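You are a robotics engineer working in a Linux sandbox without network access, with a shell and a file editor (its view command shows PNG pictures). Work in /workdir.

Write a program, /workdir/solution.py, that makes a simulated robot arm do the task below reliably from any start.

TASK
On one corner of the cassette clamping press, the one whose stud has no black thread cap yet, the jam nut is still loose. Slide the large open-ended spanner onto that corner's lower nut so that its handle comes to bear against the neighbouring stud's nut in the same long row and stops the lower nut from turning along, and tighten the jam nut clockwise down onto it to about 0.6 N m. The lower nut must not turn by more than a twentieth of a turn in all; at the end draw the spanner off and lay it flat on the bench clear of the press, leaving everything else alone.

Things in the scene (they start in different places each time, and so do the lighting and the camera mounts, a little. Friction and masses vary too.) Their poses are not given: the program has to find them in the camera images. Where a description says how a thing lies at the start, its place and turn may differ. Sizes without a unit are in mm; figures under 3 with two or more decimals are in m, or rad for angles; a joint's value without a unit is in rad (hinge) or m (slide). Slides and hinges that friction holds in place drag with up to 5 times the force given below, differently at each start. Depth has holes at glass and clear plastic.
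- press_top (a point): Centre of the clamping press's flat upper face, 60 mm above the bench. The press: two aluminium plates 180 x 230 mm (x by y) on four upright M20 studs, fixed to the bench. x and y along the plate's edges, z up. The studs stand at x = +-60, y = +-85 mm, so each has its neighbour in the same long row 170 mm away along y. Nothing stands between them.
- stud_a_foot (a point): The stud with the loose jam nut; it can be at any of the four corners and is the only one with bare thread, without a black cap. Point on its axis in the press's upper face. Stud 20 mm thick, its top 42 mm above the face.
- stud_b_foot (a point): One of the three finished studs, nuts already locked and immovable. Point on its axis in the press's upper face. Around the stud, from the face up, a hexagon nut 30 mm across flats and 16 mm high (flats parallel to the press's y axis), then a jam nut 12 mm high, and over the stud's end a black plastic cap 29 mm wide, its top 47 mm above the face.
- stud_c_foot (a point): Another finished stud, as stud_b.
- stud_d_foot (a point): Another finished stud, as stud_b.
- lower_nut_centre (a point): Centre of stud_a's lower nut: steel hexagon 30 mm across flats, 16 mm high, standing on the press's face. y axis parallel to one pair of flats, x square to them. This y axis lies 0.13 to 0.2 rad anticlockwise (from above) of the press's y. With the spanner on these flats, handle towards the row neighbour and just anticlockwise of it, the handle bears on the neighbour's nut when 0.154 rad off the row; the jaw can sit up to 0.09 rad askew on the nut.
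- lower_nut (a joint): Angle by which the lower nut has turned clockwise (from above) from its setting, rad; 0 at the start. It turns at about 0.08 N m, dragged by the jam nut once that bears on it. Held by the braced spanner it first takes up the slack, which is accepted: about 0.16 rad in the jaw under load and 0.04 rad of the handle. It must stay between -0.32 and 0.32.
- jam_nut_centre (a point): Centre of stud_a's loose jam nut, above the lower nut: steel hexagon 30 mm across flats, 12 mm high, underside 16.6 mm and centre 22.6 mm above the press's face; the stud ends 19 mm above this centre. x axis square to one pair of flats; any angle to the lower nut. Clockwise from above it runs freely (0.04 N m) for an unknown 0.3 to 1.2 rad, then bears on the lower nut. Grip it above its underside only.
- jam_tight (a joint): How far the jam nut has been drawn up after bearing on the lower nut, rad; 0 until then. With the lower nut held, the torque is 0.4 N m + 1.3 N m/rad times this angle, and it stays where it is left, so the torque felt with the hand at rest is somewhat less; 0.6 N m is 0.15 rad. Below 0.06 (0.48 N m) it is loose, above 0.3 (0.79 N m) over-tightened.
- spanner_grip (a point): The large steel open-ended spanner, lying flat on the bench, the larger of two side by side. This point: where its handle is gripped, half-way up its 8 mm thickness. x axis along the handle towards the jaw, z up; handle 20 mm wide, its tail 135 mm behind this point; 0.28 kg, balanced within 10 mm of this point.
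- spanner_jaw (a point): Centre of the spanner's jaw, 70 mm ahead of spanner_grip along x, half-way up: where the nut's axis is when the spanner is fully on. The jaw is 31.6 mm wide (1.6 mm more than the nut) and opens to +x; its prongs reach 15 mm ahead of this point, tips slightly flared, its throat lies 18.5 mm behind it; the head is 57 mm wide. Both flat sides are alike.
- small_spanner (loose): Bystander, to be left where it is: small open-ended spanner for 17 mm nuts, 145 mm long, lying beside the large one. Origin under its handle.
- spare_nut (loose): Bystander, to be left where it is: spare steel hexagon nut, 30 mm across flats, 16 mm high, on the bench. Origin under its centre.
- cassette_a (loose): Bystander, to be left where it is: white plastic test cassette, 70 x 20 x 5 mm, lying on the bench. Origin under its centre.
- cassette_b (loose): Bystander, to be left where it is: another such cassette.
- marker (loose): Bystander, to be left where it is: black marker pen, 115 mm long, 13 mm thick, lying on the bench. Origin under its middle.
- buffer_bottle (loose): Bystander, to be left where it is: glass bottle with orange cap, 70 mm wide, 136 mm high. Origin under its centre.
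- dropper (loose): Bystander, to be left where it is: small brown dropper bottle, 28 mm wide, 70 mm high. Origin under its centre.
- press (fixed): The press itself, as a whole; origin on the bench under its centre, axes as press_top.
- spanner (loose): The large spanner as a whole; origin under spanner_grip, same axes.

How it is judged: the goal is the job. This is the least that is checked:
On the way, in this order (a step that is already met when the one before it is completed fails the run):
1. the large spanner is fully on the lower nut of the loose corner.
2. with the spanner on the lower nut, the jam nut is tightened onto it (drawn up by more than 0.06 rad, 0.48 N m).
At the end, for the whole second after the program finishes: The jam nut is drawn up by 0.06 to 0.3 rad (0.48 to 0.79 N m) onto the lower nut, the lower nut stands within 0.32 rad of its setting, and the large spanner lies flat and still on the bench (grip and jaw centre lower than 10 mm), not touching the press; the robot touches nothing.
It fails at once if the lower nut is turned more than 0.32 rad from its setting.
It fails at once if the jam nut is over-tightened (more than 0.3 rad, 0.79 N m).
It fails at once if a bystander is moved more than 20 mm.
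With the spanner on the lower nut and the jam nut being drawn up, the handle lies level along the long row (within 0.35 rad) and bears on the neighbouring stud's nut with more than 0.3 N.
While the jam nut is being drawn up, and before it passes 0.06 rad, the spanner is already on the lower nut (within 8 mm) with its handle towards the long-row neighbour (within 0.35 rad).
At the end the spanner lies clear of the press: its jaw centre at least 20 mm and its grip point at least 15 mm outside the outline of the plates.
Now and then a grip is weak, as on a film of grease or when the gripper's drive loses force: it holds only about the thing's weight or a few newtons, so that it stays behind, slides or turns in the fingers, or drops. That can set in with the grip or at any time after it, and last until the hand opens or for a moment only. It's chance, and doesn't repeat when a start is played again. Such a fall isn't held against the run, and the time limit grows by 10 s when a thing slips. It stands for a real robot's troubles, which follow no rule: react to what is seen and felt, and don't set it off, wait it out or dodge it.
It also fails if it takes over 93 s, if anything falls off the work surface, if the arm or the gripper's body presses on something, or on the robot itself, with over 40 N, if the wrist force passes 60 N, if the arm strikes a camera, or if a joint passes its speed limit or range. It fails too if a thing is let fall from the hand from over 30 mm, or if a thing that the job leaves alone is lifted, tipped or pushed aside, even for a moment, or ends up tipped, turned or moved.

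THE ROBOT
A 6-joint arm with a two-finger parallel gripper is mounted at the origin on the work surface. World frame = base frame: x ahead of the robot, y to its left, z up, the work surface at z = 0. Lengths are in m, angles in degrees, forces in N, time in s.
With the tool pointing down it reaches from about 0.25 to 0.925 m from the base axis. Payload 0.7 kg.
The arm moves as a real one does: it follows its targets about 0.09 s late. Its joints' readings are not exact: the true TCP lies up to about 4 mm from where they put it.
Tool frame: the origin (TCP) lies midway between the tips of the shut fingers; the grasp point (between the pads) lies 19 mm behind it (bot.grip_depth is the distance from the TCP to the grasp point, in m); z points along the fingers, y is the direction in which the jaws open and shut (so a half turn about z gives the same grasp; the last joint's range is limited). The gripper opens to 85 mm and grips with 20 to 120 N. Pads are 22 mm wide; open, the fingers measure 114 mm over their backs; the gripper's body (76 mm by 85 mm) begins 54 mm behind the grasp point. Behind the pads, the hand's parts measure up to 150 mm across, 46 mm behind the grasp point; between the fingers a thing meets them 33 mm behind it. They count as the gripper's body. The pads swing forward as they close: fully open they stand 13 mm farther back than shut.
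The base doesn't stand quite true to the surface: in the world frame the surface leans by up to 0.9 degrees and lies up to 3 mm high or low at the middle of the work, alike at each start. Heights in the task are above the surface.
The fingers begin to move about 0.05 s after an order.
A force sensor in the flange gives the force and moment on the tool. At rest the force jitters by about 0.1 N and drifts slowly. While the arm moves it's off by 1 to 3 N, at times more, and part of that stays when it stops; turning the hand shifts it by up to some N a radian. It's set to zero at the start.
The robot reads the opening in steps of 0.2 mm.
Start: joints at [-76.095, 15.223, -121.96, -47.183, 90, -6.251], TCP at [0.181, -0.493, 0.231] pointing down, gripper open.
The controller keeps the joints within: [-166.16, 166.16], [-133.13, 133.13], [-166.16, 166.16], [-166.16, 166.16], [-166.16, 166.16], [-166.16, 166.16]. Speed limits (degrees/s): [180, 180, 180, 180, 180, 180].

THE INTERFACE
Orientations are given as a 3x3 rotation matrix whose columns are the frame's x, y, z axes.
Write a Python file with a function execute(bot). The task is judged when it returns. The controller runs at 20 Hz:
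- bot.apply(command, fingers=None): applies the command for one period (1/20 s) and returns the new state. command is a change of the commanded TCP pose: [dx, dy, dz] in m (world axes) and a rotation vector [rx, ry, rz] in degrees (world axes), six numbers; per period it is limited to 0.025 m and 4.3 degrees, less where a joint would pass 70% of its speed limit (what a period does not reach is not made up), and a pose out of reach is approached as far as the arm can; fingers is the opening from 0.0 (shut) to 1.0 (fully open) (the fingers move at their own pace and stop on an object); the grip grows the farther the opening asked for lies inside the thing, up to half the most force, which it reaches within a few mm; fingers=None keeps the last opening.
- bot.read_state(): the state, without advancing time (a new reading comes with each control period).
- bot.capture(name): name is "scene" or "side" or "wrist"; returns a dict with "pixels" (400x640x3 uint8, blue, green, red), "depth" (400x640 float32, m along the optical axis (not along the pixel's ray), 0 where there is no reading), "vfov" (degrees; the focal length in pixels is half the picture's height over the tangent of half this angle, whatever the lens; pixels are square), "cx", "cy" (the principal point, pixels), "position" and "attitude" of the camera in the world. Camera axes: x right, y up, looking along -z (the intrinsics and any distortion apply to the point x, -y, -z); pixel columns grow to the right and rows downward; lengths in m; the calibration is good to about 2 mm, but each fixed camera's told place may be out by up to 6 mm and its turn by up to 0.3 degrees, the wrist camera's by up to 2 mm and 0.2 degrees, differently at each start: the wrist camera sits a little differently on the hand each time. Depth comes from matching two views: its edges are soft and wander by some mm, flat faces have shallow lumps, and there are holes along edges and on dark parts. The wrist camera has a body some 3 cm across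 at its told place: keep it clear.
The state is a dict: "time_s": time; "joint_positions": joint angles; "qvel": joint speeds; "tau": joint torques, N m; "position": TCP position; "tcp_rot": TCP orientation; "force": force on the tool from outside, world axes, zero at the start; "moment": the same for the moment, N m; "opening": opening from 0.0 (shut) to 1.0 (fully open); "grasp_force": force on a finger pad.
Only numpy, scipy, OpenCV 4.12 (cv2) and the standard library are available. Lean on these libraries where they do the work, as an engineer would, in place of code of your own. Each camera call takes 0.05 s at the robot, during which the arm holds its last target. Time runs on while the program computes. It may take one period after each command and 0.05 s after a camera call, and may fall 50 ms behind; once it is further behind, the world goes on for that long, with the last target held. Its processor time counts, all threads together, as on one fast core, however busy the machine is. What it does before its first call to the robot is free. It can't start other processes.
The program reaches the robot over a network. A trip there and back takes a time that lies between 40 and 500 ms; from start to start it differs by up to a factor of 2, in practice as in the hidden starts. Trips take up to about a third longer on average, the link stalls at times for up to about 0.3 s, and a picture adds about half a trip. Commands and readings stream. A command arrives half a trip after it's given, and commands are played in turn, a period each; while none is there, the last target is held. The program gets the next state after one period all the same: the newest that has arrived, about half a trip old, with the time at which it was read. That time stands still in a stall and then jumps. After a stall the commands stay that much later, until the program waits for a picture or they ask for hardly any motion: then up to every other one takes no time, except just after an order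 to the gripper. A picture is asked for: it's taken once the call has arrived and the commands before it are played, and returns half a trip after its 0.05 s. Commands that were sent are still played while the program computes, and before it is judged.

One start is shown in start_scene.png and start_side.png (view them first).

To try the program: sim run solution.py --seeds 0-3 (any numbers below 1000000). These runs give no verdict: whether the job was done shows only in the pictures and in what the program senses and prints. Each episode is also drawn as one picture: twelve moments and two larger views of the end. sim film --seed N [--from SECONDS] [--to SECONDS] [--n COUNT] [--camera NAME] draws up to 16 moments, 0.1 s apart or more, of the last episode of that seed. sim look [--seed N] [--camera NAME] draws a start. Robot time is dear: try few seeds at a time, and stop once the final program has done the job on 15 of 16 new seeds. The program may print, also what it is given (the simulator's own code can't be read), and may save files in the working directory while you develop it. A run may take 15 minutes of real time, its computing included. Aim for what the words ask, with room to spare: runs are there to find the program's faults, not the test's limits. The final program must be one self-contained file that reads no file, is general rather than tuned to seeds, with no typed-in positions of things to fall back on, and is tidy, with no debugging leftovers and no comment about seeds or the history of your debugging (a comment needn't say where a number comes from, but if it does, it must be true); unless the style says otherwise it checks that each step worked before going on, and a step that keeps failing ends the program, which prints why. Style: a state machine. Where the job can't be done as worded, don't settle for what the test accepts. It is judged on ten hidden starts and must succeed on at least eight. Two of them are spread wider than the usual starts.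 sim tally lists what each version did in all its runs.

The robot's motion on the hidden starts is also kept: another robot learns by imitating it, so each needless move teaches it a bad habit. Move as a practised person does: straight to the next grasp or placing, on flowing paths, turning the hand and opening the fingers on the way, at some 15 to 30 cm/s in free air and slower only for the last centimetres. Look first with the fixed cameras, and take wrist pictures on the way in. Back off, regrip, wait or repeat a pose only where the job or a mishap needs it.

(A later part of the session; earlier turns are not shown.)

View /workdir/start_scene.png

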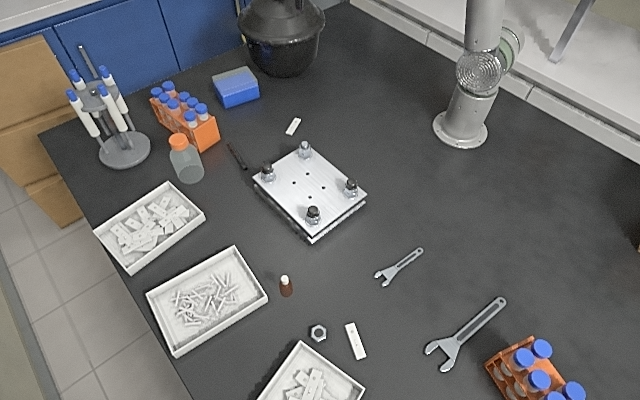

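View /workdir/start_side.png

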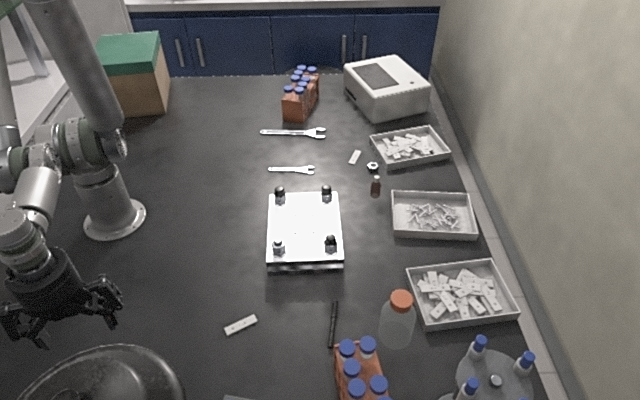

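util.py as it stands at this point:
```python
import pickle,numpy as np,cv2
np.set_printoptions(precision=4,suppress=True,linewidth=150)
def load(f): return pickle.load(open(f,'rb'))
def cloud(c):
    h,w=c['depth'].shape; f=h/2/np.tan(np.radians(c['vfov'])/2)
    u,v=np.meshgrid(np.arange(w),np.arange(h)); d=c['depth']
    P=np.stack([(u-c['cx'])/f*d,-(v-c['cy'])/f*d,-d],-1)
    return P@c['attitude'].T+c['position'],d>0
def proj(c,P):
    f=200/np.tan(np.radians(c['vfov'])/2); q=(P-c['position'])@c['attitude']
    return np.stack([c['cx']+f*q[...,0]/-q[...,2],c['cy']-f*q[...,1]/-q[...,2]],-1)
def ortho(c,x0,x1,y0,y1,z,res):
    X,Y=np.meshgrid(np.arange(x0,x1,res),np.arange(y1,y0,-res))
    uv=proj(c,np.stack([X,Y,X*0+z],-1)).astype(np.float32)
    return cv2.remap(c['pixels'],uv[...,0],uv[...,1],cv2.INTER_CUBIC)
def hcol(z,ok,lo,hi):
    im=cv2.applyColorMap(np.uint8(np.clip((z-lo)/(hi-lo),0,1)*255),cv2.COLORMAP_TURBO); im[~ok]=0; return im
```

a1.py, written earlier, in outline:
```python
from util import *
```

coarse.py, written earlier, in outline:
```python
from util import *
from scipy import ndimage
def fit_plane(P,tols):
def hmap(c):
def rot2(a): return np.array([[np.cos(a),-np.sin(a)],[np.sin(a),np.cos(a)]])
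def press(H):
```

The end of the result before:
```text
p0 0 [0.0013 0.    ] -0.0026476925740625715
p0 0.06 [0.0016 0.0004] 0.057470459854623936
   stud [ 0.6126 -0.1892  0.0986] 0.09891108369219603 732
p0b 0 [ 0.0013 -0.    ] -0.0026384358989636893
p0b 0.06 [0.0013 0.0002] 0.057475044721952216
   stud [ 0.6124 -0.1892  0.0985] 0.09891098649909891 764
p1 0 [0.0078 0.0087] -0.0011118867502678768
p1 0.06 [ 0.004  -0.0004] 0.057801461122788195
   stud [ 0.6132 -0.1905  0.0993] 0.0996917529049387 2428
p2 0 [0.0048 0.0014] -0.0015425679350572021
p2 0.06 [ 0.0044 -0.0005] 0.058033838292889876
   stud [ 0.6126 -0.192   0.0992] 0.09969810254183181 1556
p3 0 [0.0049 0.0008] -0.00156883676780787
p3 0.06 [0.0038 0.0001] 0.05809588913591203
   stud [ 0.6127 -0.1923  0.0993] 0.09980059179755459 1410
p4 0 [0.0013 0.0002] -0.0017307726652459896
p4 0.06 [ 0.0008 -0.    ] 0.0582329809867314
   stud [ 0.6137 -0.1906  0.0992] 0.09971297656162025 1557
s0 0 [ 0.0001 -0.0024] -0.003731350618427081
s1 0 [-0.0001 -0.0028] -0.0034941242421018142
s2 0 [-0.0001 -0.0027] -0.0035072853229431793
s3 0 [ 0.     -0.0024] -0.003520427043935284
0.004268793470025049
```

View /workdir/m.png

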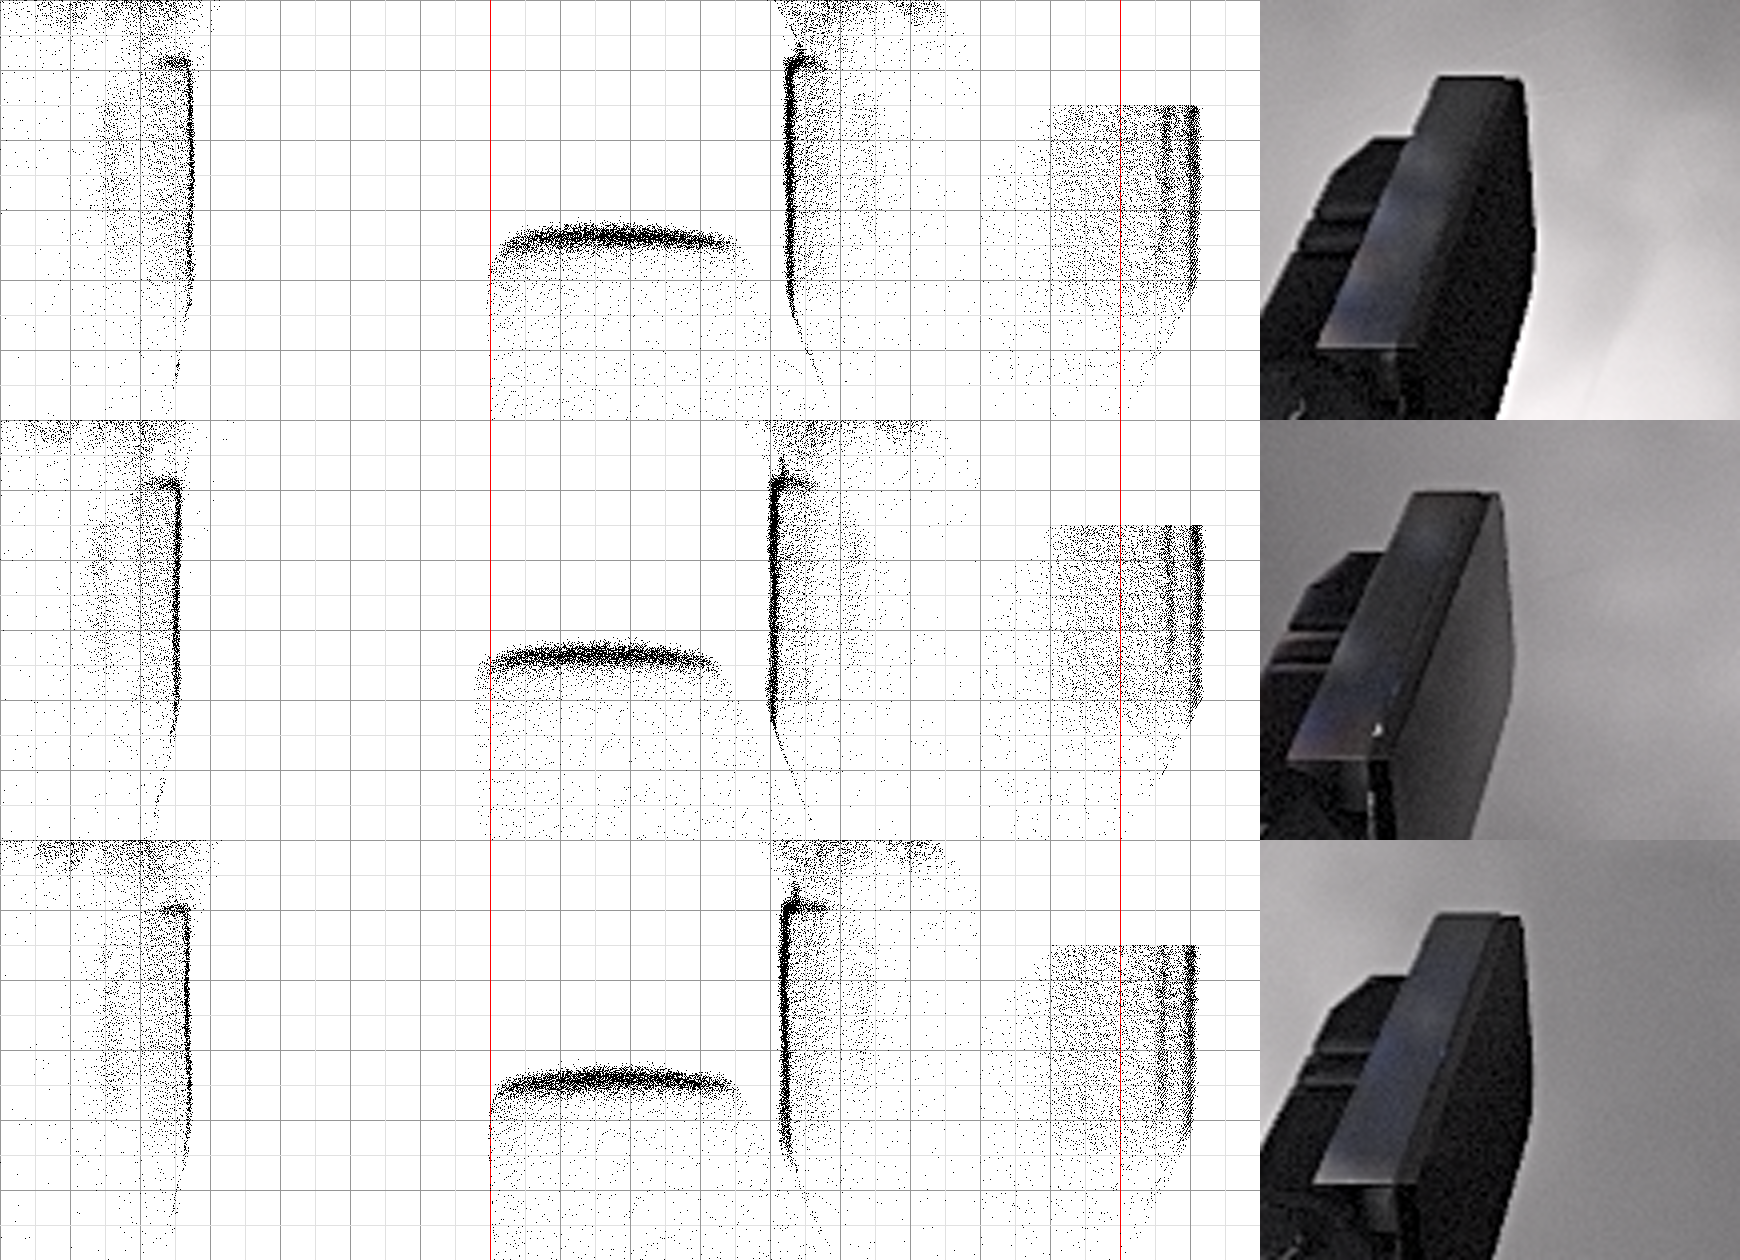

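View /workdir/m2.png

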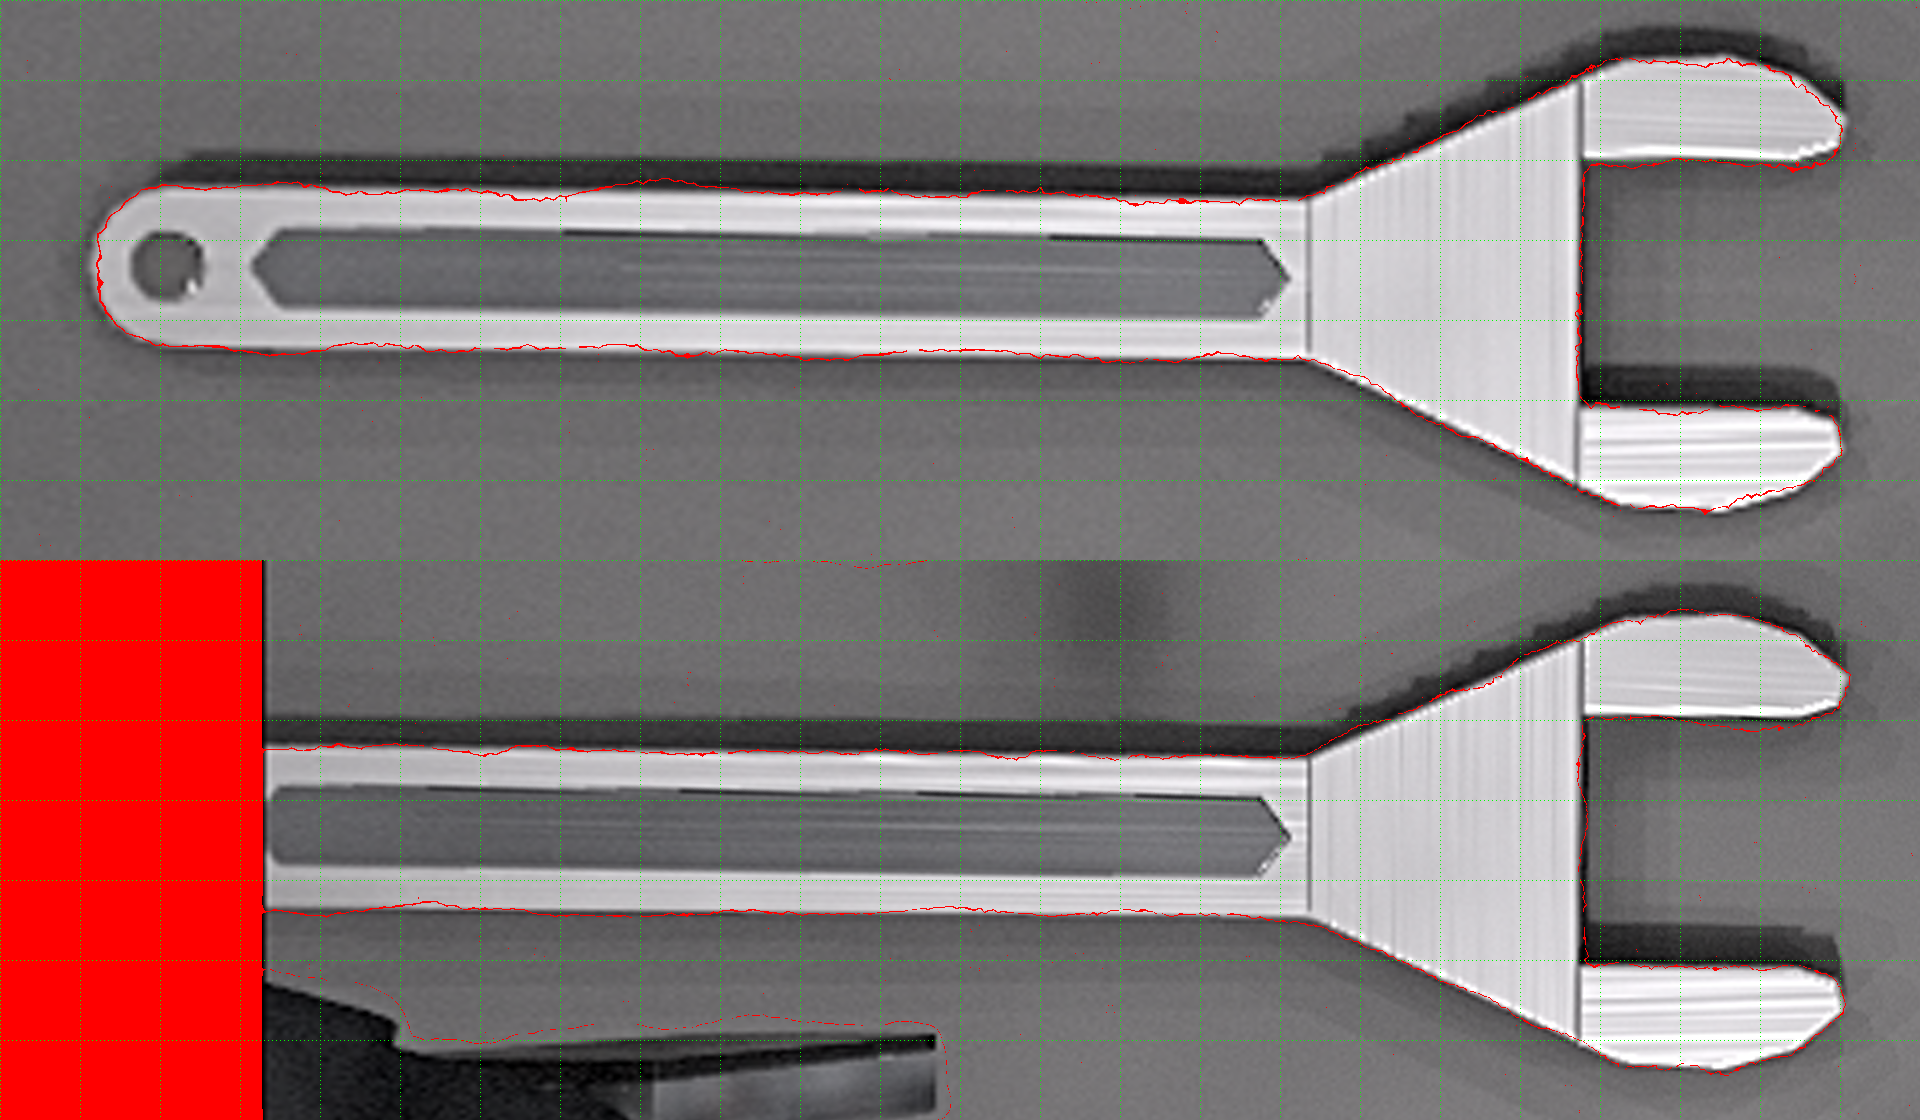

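```bash
cd /workdir; cat > a2.py <<'E'
from util import *
d=load('data/p1_5496.pkl')
for n,r,cs in(('p1',150,slice(268,292)),('p1',200,slice(262,286)),('p0b',150,slice(172,196)),('p0b',150,slice(466,490)),('s1',230,slice(318,342)),('p1',30,slice(316,356))):
    c=d['pics'][n]; print(n,np.round(c['depth'][r,cs]*1e3,1)); print(c['pixels'][r,cs,1])
for i in range(10):
    d=load(f'data/start{i}.pkl'); s=d['state'];c=d['wrist']; P,ok=cloud(c); Q=(P[ok]-s['position'])@s['tcp_rot']*1e3
    x,y,z=Q.T
    m=(z>-46)&(z<-24)&(abs(x)<7)
    yl=np.median(y[m&(abs(y+42.7)<3)]); yr=np.median(y[m&(abs(y-42.7)<3)]); y0=(yl+yr)/2
    a=abs(y-y0); x0=np.median(x[(z>-46)&(z<-24)&(a>44.5)&(a<48)&(abs(x-11)<3)])
    m=(abs(z+51)<3)&(a>44)&(a<48)&(x<x0-1.5)&(x>x0-6); z0=np.median(z[m])
    # colour tip edge
    T=lambda q:proj(c,np.array(q)*1e-3@s['tcp_rot'].T+s['position'])
    zz=np.arange(-18,-9,.05); e=[]
    g=cv2.GaussianBlur(c['pixels'][...,1].astype(np.float32),(0,0),.8)
    for sg in(-1,1):
        uv=np.float32(T([[[x0,y0+sg*yy,k] for k in zz] for yy in(45,46,47,48)]))
        from scipy.ndimage import map_coordinates
        pr=map_coordinates(g,[uv[...,1],uv[...,0]]).mean(0); e.append(zz[np.argmax(abs(np.gradient(pr)))])
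    print(i,'%.2f %.2f | x %.2f z %.2f n %d'%(yr-yl,y0,x0,z0,m.sum()),np.round(e,2), round(np.mean(e)-z0,2))
E
python3 a2.py
```

```text
p1 [  0.    0.    0.    0.    0.    0.    0.    0.    0.    0.  221.3 213.7 213.4 213.  211.6 212.  212.4 211.  212.2 211.5 212.  210.8 212.1 211.8]
[ 15  24   6  23  17  17  17  16  17  41  57  59  92 124 107 106 118 115 123 115 106 109 118 125]
p1 [  0.    0.    0.  284.2 284.4 279.  270.3   0.    0.  228.2 222.7 221.9 220.9 219.2 220.7 220.9 221.4 222.  220.6 221.1 220.4 220.2 221.5 220.9]
[ 20  30  24  21  32  22  16  13  63  78  72  94 148 115 121 129 131 137 110 140 115 172 127 101]
p0b [390.1 392.3 389.8 393.  392.5 392.7 391.8 389.4 389.6 384.7   0.  355.9 342.1 335.3 330.3 330.  330.  330.7 329.7 331.6 329.2 330.1 329.1 329.7]
[ 87  94  87  89  85  84  81  84  65  80 171 240 239 231 229 229 229 229 229 230 230 229 230 229]
p0b [330.6 331.1 330.3 331.2 331.3 332.5 341.1 353.1 369.  380.8 387.3 390.4 391.5 390.5 391.  392.8 391.5 393.  391.9 391.2 391.7 392.  391.5 391.5]
[194 197 192 194 191 192 199 209 145  64  28  42  37  45  43  46  47  45  40  43  46  48  45  48]
s1 [221.7 221.6 222.2 223.5 222.3 221.4 222.4 221.9 221.4 220.6 219.7 217.4 214.4 214.3 214.3 212.9 213.5 214.7 214.3 214.9 214.6 215.2 214.  212.4]
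[101 104  94  96  95  95  89  89  78 107 204 211 200 212 195 214 204 204 215 155 106 100 106 112]
p1 [193.8 192.3 193.1 193.2 192.5 194.4 191.4 192.5 191.9 189.2 181.7 176.  171.9 168.7 167.9 166.8 167.5 168.9 167.4 166.3 167.2 166.3 166.6 166.9
 166.7 165.5 163.4 160.6 158.7 157.4 155.1 156.5 154.8 154.5 154.9 155.3 154.8 153.7 154.6 154.3]
[104  96  68  61  67  66  61  63  58  49  50  46  45  41  70  61  47  51  68  65  66  51  48  49  47  40  15  10  42  38  38  48  57  83  88  79  80
  77  78  78]
0 85.51 0.06 | x 10.62 z -51.26 n 307 [-17.35 -17.2 ] 33.98
1 85.31 -2.01 | x 11.15 z -51.23 n 206 [-17.5 -17.5] 33.73
2 85.31 -0.56 | x 10.07 z -50.66 n 312 [-15.95 -16.55] 34.41
3 85.50 -0.61 | x 11.70 z -51.53 n 288 [-17.25 -17.35] 34.23
4 85.46 -0.66 | x 11.87 z -48.95 n 224 [-15.05 -15.  ] 33.93
5 85.56 -0.34 | x 12.94 z -49.64 n 275 [-15.45 -16.1 ] 33.87
6 85.08 -0.08 | x 11.70 z -52.13 n 260 [-18. -18.] 34.13
7 85.37 -1.29 | x 11.68 z -51.14 n 240 [-17.25 -17.3 ] 33.87
8 85.26 -1.51 | x 11.15 z -51.28 n 282 [-16.75 -17.1 ] 34.35
9 85.50 0.08 | x 11.63 z -51.28 n 316 [-17.1 -17.2] 34.13
```

```bash
cd /workdir; cat > a3.py <<'E'
from util import *
from a1 import plot
from scipy.ndimage import map_coordinates
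d=load('data/p1_5496.pkl'); r=[]
for n in('s0','s1','s2','s3'):
    c=d['pics'][n]; s=c['state']; P,ok=cloud(c); Q=(P[ok]-s['position'])@s['tcp_rot']*1e3; w=s['opening']*42.5
    T=lambda q:proj(c,np.array(q)*1e-3@s['tcp_rot'].T+s['position'])
    zz=np.arange(-22,5,.05); e=[]
    g=cv2.GaussianBlur(c['pixels'][...,1].astype(np.float32),(0,0),.8)
    for sg in(-1,1):
        uv=np.float32(T([[[10.6,sg*(w+yy),k] for k in zz] for yy in(3,4,5)]))
        pr=map_coordinates(g,[uv[...,1],uv[...,0]]).mean(0); e.append(zz[np.argmax(abs(np.gradient(pr)))])
    print(n,w*2,e)
    Q=Q[Q[:,2]<10]*1e-3
    r.append(np.vstack([plot(Q[:,[0,2]],(-.025,.025),(-.06,.005),9600)[:620,:480],cv2.resize(c['pixels'][250:400,300:420],(480,600),interpolation=cv2.INTER_CUBIC)]))
cv2.imwrite('m.png',np.hstack(r))
E
python3 a3.py
```

View /workdir/m.png

```text
s0 85.03185011709601 [np.float64(-17.499999999999936), np.float64(-5.049999999999759)]
s1 42.51592505854801 [np.float64(-6.099999999999774), np.float64(-5.79999999999977)]
s2 21.140515222482435 [np.float64(-3.999999999999744), np.float64(-4.149999999999746)]
s3 0.0 [np.float64(-3.999999999999744), np.float64(-4.099999999999746)]
```

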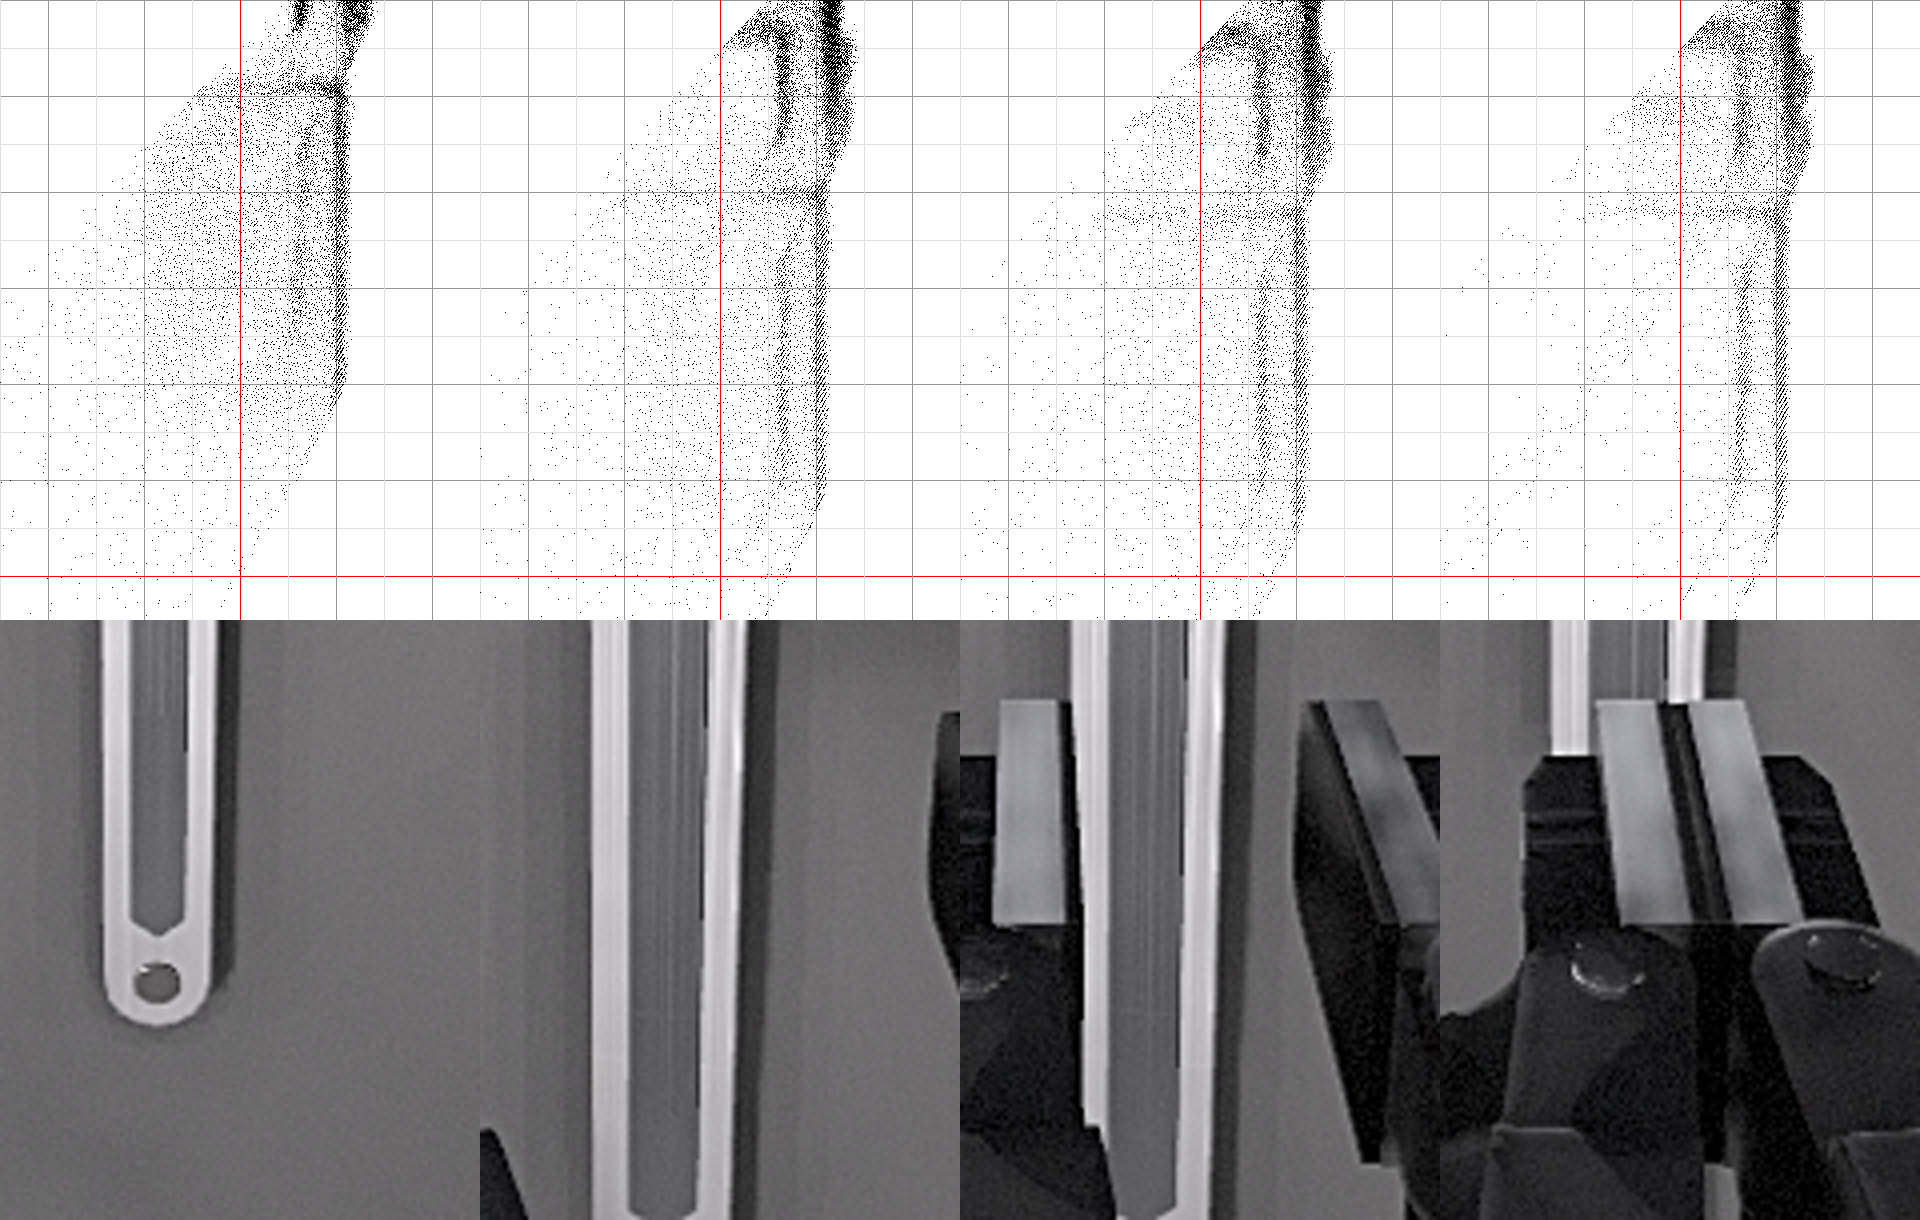

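```bash
cd /workdir; cat > part1.py <<'E'
"""Tighten the press's loose jam nut while the large spanner holds the lower nut.

The fixed cameras give a first map of the bench. Every pose that the hand acts on is then
refined by fitting a rendered model to the wrist camera's depth picture. The job itself is
the state machine in Job. Poses are 4x4 matrices; lengths are in m and angles in rad.
"""
import cv2
import numpy as np
from numpy.linalg import inv, norm
from scipy.spatial.transform import Rotation

cv2.setNumThreads(1)

MM = 1e-3
PERIOD = 0.05


class Abort(Exception):
    """The job cannot go on; the message says why."""


# ---------------------------------------------------------------- poses

def shift(x=0.0, y=0.0, z=0.0):
    pose = np.eye(4)
    pose[:3, 3] = x, y, z
    return pose


def rigid(rotation, position=(0, 0, 0)):
    pose = shift(*position)
    pose[:3, :3] = rotation
    return pose


def twist(vector):
    """Pose from a translation and a rotation vector."""
    return rigid(cv2.Rodrigues(np.array(vector[3:], float))[0], vector[:3])


def turn(angle):
    return twist([0, 0, 0, 0, 0, angle])


def carry(pose, points):
    return np.asarray(points) @ pose[:3, :3].T + pose[:3, 3]


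def heading(pose):
    return np.arctan2(pose[1, 0], pose[0, 0])


def lean(pose):
    """Angle between a pose's z axis and that of the frame it is given in."""
    return np.arccos(np.clip(pose[2, 2], -1, 1))


def wrap(angle, period=2 * np.pi):
    return (angle + period / 2) % period - period / 2


def flattened(pose, z):
    """The level pose at height z with the same place and heading."""
    return shift(pose[0, 3], pose[1, 3], z) @ turn(heading(pose))


DOWN = np.diag([1.0, -1.0, -1.0, 1.0])      # an upright frame -> the tool pointing down in it


# ---------------------------------------------------------------- shapes

class Prism:
    """Convex upright prism, given in mm by its anticlockwise outline and two heights."""

    def __init__(self, outline, low, high):
        xy = np.array(outline, float) * MM
        edges = np.roll(xy, -1, axis=0) - xy
        sides = np.c_[edges[:, 1], -edges[:, 0]] / norm(edges, axis=1)[:, None]
        self.outline = xy
        self.normals = np.r_[np.c_[sides, np.zeros(len(xy))], [[0, 0, 1], [0, 0, -1]]]
        self.offsets = np.r_[(sides * xy).sum(1), high * MM, -low * MM]
        self.corners = np.array([[x, y, z * MM] for x, y in xy for z in (low, high)])


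def box(x0, x1, y0, y1, low, high):
    return Prism([(x0, y0), (x1, y0), (x1, y1), (x0, y1)], low, high)


def column(centre, width, low, high, sides=12, angle=0.0):
    """Regular prism, `width` across flats, with one flat square to the direction `angle`."""
    around = angle + (np.arange(sides) + 0.5) * 2 * np.pi / sides
    radius = width / 2 / np.cos(np.pi / sides)
    return Prism(np.asarray(centre) / MM + radius * np.c_[np.cos(around), np.sin(around)], low, high)


PRESS_HEIGHT = 60 * MM
PLATE = np.array([90, 115]) * MM            # half sizes
STUDS = np.array([(60, 85), (-60, 85), (-60, -85), (60, -85)]) * MM
CAP_TOP = 47 * MM
LOWER_NUT_ANGLE = 0.165                     # middle of its range
JAM_UNDERSIDE = 16.6 * MM
JAM_NUT = [column((0, 0), 30, 16.6, 28.6, 6)]

JAW = 70 * MM                               # jaw centre ahead of the grip point
HALF_THICK = 4 * MM
PRONG = [(51.5, 15.8), (79, 15.8), (85, 17.5), (85, 21), (78.5, 26), (69.5, 28.5), (57, 28.3),
         (51.5, 25.5)]
SPANNER = [Prism([(-135, -4), (-130, -9), (-125, -10), (17.5, -10), (17.5, 10), (-125, 10),
                  (-130, 9), (-135, 4)], -4, 4),
           Prism([(17.5, -10), (51.5, -25.5), (51.5, 25.5), (17.5, 10)], -4, 4),
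           Prism(PRONG, -4, 4),
           Prism([(x, -y) for x, y in reversed(PRONG)], -4, 4)]


def press_shape(loose=None):
    """The press about the centre of its upper face; `loose` is the index of the bare stud."""
    shape = [box(-90, 90, -115, 115, -15, 0), box(-90, 90, -115, 115, -60, -45)]
    for index, stud in enumerate(STUDS):
        bare = index == loose
        shape += [column(stud, 30, 0, 16, 6, LOWER_NUT_ANGLE if bare else 0.0),
                  column(stud, 31, 16, 28.3),
                  column(stud, 20, 28, 42) if bare else column(stud, 28.5, 28, 47)]
    return shape


def tip_setback(gap):
    """How far the finger tips stand behind the TCP when the pads are `gap` apart."""
    return 56.9 * MM - np.sqrt((57.15 * MM) ** 2 - (gap / 2 - 5.4 * MM) ** 2)


def hand_shape(gap):
    """A hull of the fingers in the tool frame, for blanking them out of wrist pictures."""
    half, tip = gap / 2 / MM, -tip_setback(gap) / MM
    return [box(-11, 11, half, half + 9, tip - 40, tip),
            box(-11, 11, -half - 9, -half, tip - 40, tip),
            box(-14, 14, half + 3, half + 17, -70, tip - 16),
            box(-14, 14, -half - 17, -half - 3, -70, tip - 16),
            box(-20, 20, half + 2, 75, -75, tip - 36),
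            box(-20, 20, -75, -half - 2, -75, tip - 36)]


# ---------------------------------------------------------------- depth pictures

class View:
    """A depth picture with its camera, able to render shapes and to fit them to itself."""

    BLUR = 1.25         # softness of the sensor's depth edges, pixels
    WANDER = 0.8        # how far those edges stray, pixels

    def __init__(self, shot):
        self.depth = shot["depth"].copy()
        self.grey = cv2.cvtColor(shot["pixels"], cv2.COLOR_BGR2GRAY)
        self.camera = rigid(shot["attitude"], shot["position"])
        rows, cols = self.depth.shape
        self.focal = rows / 2 / np.tan(np.radians(shot["vfov"]) / 2)
        self.centre = np.array([shot["cx"], shot["cy"]])
        self.u = ((np.arange(cols) - shot["cx"]) / self.focal).astype(np.float32)
        self.v = ((shot["cy"] - np.arange(rows)) / self.focal).astype(np.float32)

    def points(self, frame=np.eye(4), stride=1):
        """The valid readings as points in `frame`."""
        depth = self.depth[::stride, ::stride]
        rows, cols = np.nonzero(depth)
        rays = np.c_[self.u[cols * stride], self.v[rows * stride], -np.ones(len(rows))]
        return carry(inv(frame) @ self.camera, rays * depth[rows, cols, None])

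    def project(self, pose, points):
        local = carry(inv(self.camera) @ pose, points)
        return self.centre + self.focal * local[:, :2] * [1, -1] / np.maximum(-local[:, 2:], 0.01)

    def window(self, shape, pose, margin, stride=1):
        """Rows and columns of the picture around a shape."""
        pixels = self.project(pose, np.vstack([prism.corners for prism in shape]))
        size = self.depth.shape[::-1]
        low = np.clip(pixels.min(0) - margin, 0, size).astype(int)
        high = np.clip(pixels.max(0) + margin, 0, size).astype(int)
        return np.s_[low[1]:high[1]:stride, low[0]:high[0]:stride]

    def render(self, shape, pose, window=np.s_[:, :]):
        """Inverse depth of a shape, 0 where the rays miss it."""
        u, v = self.u[window[1]], self.v[window[0]]
        image = np.zeros((len(v), len(u)), np.float32)
        eye, seen = inv(pose) @ self.camera, inv(self.camera) @ pose
        for prism in shape:
            corners = carry(seen, prism.corners)
            rays = corners[:, :2] / np.maximum(-corners[:, 2:], 0.01)
            cols = slice(*np.searchsorted(u, [rays[:, 0].min(), rays[:, 0].max()]))
            rows = slice(*np.searchsorted(-v, [-rays[:, 1].max(), -rays[:, 1].min()]))
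            reach = prism.offsets - prism.normals @ eye[:3, 3]
            a, b, c = (prism.normals @ eye[:3, :3] / reach[:, None]).T.astype(np.float32)
            faces = np.outer(a, u[cols])[:, None] + (np.outer(b, v[rows]) - c[:, None])[:, :, None]
            enter = faces[reach < 0].min(0, initial=1e3)
            leave = faces[reach > 0].max(0, initial=0)
            image[rows, cols] = np.maximum(image[rows, cols], enter * (enter > leave))
        return image

    def render_plane(self, pose):
        eye = inv(pose) @ self.camera
        a, b, c = (-eye[2, :3] / eye[2, 3]).astype(np.float32)
        return np.maximum(a * self.u + b * self.v[:, None] - c, 0.2)

    def blank(self, shape, pose):
        covered = np.uint8(self.render(shape, pose) > 0)
        self.depth[cv2.dilate(covered, np.ones((11, 11), np.uint8)) > 0] = 0

    def fit_plane(self, pose):
        """Refine a roughly known plane (z = 0 of `pose`); unchanged if little of it shows."""
        points = self.points(pose, 4)
        points = points[(abs(points[:, 2]) < 15 * MM) & (norm(points[:, :2], axis=1) < 1.0)]
        if len(points) < 1500:
            return pose
        basis = np.c_[points[:, :2], np.ones(len(points))]
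        error = abs(points[:, 2] - np.median(points[:, 2]))
        for _ in range(5):
            near = error <= 2.5 * np.median(error)
            plane = np.linalg.lstsq(basis[near], points[near, 2], rcond=None)[0]
            error = abs(basis @ plane - points[:, 2])
        return pose @ twist([0, 0, plane[2], plane[1], -plane[0], 0])

    def fit(self, shape, pose, behind, spread, strides=(4, 4, 4, 4, 2, 2, 2, 1)):
        """Move a shape until its render, over the inverse depth `behind`, matches the readings.

        Robust Gauss-Newton from coarse to fine. `spread` is the prior deviation of the six
        pose parameters in the shape's frame; those with 0 stay fixed.
        """
        free = np.flatnonzero(spread)
        prior = np.diag(np.asarray(spread, float)[free] ** -2)
        size = max(norm(prism.corners[:, :2], axis=1).max() for prism in shape)
        offset = np.zeros(6)
        for stride in strides:
            now = pose @ twist(offset)
            window = self.window(shape, now, 8 * stride, stride)
            depth = self.depth[window]
            valid = np.float32(depth > 0)
            if valid.sum() < 30:
                break
            smooth = {1: 0.6, 2: 1.0}.get(stride, 1.5)

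            def soften(image):
                return cv2.GaussianBlur(image * valid, (0, 0), smooth)

            def model(vector):
                near = np.maximum(self.render(shape, pose @ twist(vector), window), behind[window])
                return cv2.GaussianBlur(1 / near, (0, 0), self.BLUR / stride)

            distance = norm(now[:3, 3] - self.camera[:3, 3])
            steps = distance / self.focal * stride * np.repeat([1, 1.5 / size], 3)
            expected = model(offset)
            slopes = np.stack([soften(model(offset + np.eye(6)[k] * steps[k])
                                      - model(offset - np.eye(6)[k] * steps[k])) / (2 * steps[k])
                               for k in free], -1).reshape(-1, len(free))
            error = soften(depth - expected).ravel()
            steep = np.hypot(*np.gradient(cv2.GaussianBlur(expected, (0, 0), smooth))).ravel()
            noise = (3 * MM * distance * stride) ** 2 + (steep * self.WANDER) ** 2
            weight = valid.ravel() / (noise + error ** 2 / 4) / 30    # neighbours err together
            weighted = slopes.T * weight
            offset[free] += np.linalg.solve(weighted @ slopes + prior,
                                            weighted @ error - prior @ offset[free])
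        return pose @ twist(offset)

    def agreement(self, shape, pose, behind):
        """Share of the readings on a shape, away from its edges, that lie on its surface."""
        near = self.render(shape, pose)
        inside = cv2.erode(np.uint8(near > behind), np.ones((5, 5), np.uint8)) > 0
        inside &= self.depth > 0
        if inside.sum() < 300:
            return 0.0
        return float(np.mean(abs(1 / near[inside] - self.depth[inside]) < 2.5 * MM))

    def misfit(self, shape, pose, behind, window):
        """Mean depth error in a window, for choosing between shapes."""
        near = np.maximum(self.render(shape, pose, window), behind[window])
        depth = self.depth[window]
        error = abs(cv2.GaussianBlur(1 / near, (0, 0), self.BLUR) - depth)[depth > 0]
        return float(np.minimum(error, 8 * MM).mean()) if error.size else np.inf


def mount_error(view, tool):
    """Where the wrist camera sees the TCP in the tool frame, judged by the fully open pads."""
    x, y, z = view.points(tool).T / MM
    pads = (z > -46) & (z < -24)
    inner = [y[pads & (abs(x) < 7) & (abs(y - side * 42.7) < 3.5)] for side in (-1, 1)]
    if min(map(len, inner)) < 50:
        raise Abort("the wrist camera does not see the fingers")
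    dy = np.mean([np.median(face) for face in inner])
    rim = (abs(y - dy) > 44.3) & (abs(y - dy) < 48)
    front = np.median(x[pads & rim & (abs(x - 11) < 3.5)])
    back = np.median(z[rim & (abs(z + 51) < 3.5) & (x < front - 1.5) & (x > front - 6)])
    return np.nan_to_num([front - 11, dy, back + 50.9]) * MM
E
cat > a4.py <<'E'
from util import load
from part1 import *
from coarse import hmap,press as cpress
import time
np.set_printoptions(precision=2,suppress=True,linewidth=150)
d=load('data/p1_5496.pkl'); pics=d['pics']; bench=rigid(d['B'],d['O'])
s=pics['start']['state']; tool=rigid(s['tcp_rot'],s['position']); v=View(pics['start']); HE=inv(tool)@v.camera; me=mount_error(v,tool); print(me/MM)
def wv(n):
    v=View(pics[n]); t=v.camera@inv(HE); v.camera=t@shift(*-me)@HE; v.blank(hand_shape(pics[n]['state']['opening']*.085),t); return v
P0=bench@shift(.5497+.004,-.1093,.06)@turn(-.04+.02); sh=press_shape(3); ims=[]
def res(v,near):
    e=v.depth-cv2.GaussianBlur(1/near,(0,0),1.25); im=cv2.applyColorMap(np.uint8(np.clip(e/.008+.5,0,1)*255),cv2.COLORMAP_TURBO); im[v.depth==0]=0; return im
for n in('scene','p0','p0b','p1','p2','p3','p4'):
    v=View(pics[n]) if n=='scene' else wv(n); t=time.process_time()
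    b=v.fit_plane(bench); bg=v.render_plane(b)
    P=v.fit(sh,P0,bg,[.01,.01,.01,.02,.02,.05]); t=time.process_time()-t
    L=inv(bench)@P; N=P@shift(*STUDS[3])
    rest=[p for k,p in enumerate(sh) if k!=12]; bg2=np.maximum(bg,v.render(rest,P)); w=v.window(JAM_NUT,N,6)
    an=np.radians(np.arange(0,60,5)); c=[v.misfit(JAM_NUT,N@turn(a),bg2,w) for a in an]
    print(n,carry(L,[[.06,-.085,0]])/MM,np.degrees([heading(L)]),L[:2,2]*1e3,'%.2f %.2f'%(t,v.agreement(sh,P,bg)),np.array(c)/MM)
    if n in('p0b','p1','p2','p4'): ims.append(res(v,np.maximum(bg,v.render(sh,P))))
for n in('s0','s1'):
    v=wv(n); t=time.process_time(); b=v.fit_plane(bench); bg=v.render_plane(b)
    S=v.fit(SPANNER,b@shift(.495+.004,.311-.004,.004)@turn(np.radians(43)),bg,[.01,.01,.005,.02,.02,.1]); t=time.process_time()-t
    L=inv(bench)@S; print(n,L[:3,3]/MM,np.degrees([heading(L)]),(inv(b)@S)[:3,2:].T*1e3,t,v.agreement(SPANNER,S,bg)); ims.append(res(v,np.maximum(bg,v.render(SPANNER,S))))
cv2.imwrite('m.png',np.vstack([np.hstack(ims[i:i+2]) for i in(0,2,4)]))
E
OMP_NUM_THREADS=1 python3 a4.py
```

View /workdir/m.png

```text
[-0.37  0.04 -0.41]
scene [[ 607.59 -195.38   59.76]] [-2.67] [-0.93  0.06] 0.06 0.57 [4.44 4.44 4.44 4.41 4.4  4.45 4.46 4.45 4.44 4.45 4.45 4.45]
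p0 [[ 612.52 -190.25   57.08]] [-2.2] [-2.13 -0.05] 0.08 0.92 [2.07 1.97 1.87 1.74 1.69 1.76 1.88 2.01 2.1  2.13 2.14 2.13]
p0b [[ 612.36 -190.28   57.1 ]] [-2.27] [-2.27  0.08] 0.08 0.92 [2.13 2.03 1.93 1.77 1.6  1.61 1.81 1.97 2.08 2.15 2.17 2.16]
p1 [[ 613.25 -190.78   57.65]] [-2.17] [-4.36  0.85] 0.11 0.96 [1.68 1.63 1.53 1.38 1.16 1.12 1.33 1.49 1.6  1.68 1.71 1.72]
p2 [[ 612.66 -191.2    57.83]] [-2.37] [-5.74 -0.23] 0.09 0.90 [1.84 1.75 1.61 1.5  1.33 1.3  1.49 1.65 1.76 1.83 1.87 1.88]
p3 [[ 612.72 -191.02   57.85]] [-2.41] [-4.6   0.12] 0.08 0.89 [1.82 1.74 1.61 1.48 1.3  1.35 1.55 1.69 1.78 1.84 1.87 1.85]
p4 [[ 612.46 -190.76   57.8 ]] [-2.19] [-0.38 -0.45] 0.09 0.92 [1.66 1.61 1.55 1.41 1.26 1.29 1.39 1.52 1.61 1.65 1.68 1.68]
s0 [499.85 314.56  -0.4 ] [40.67] [[  -0.87   -2.41 1000.  ]
 [ 499.85  314.55    3.81]] 0.03027107699999998 0.9975471067008586
s1 [500.04 314.57  -0.1 ] [40.55] [[  -1.37   -0.9  1000.  ]
 [ 500.04  314.56    3.81]] 0.030651266999999982 0.9952783789100925
```

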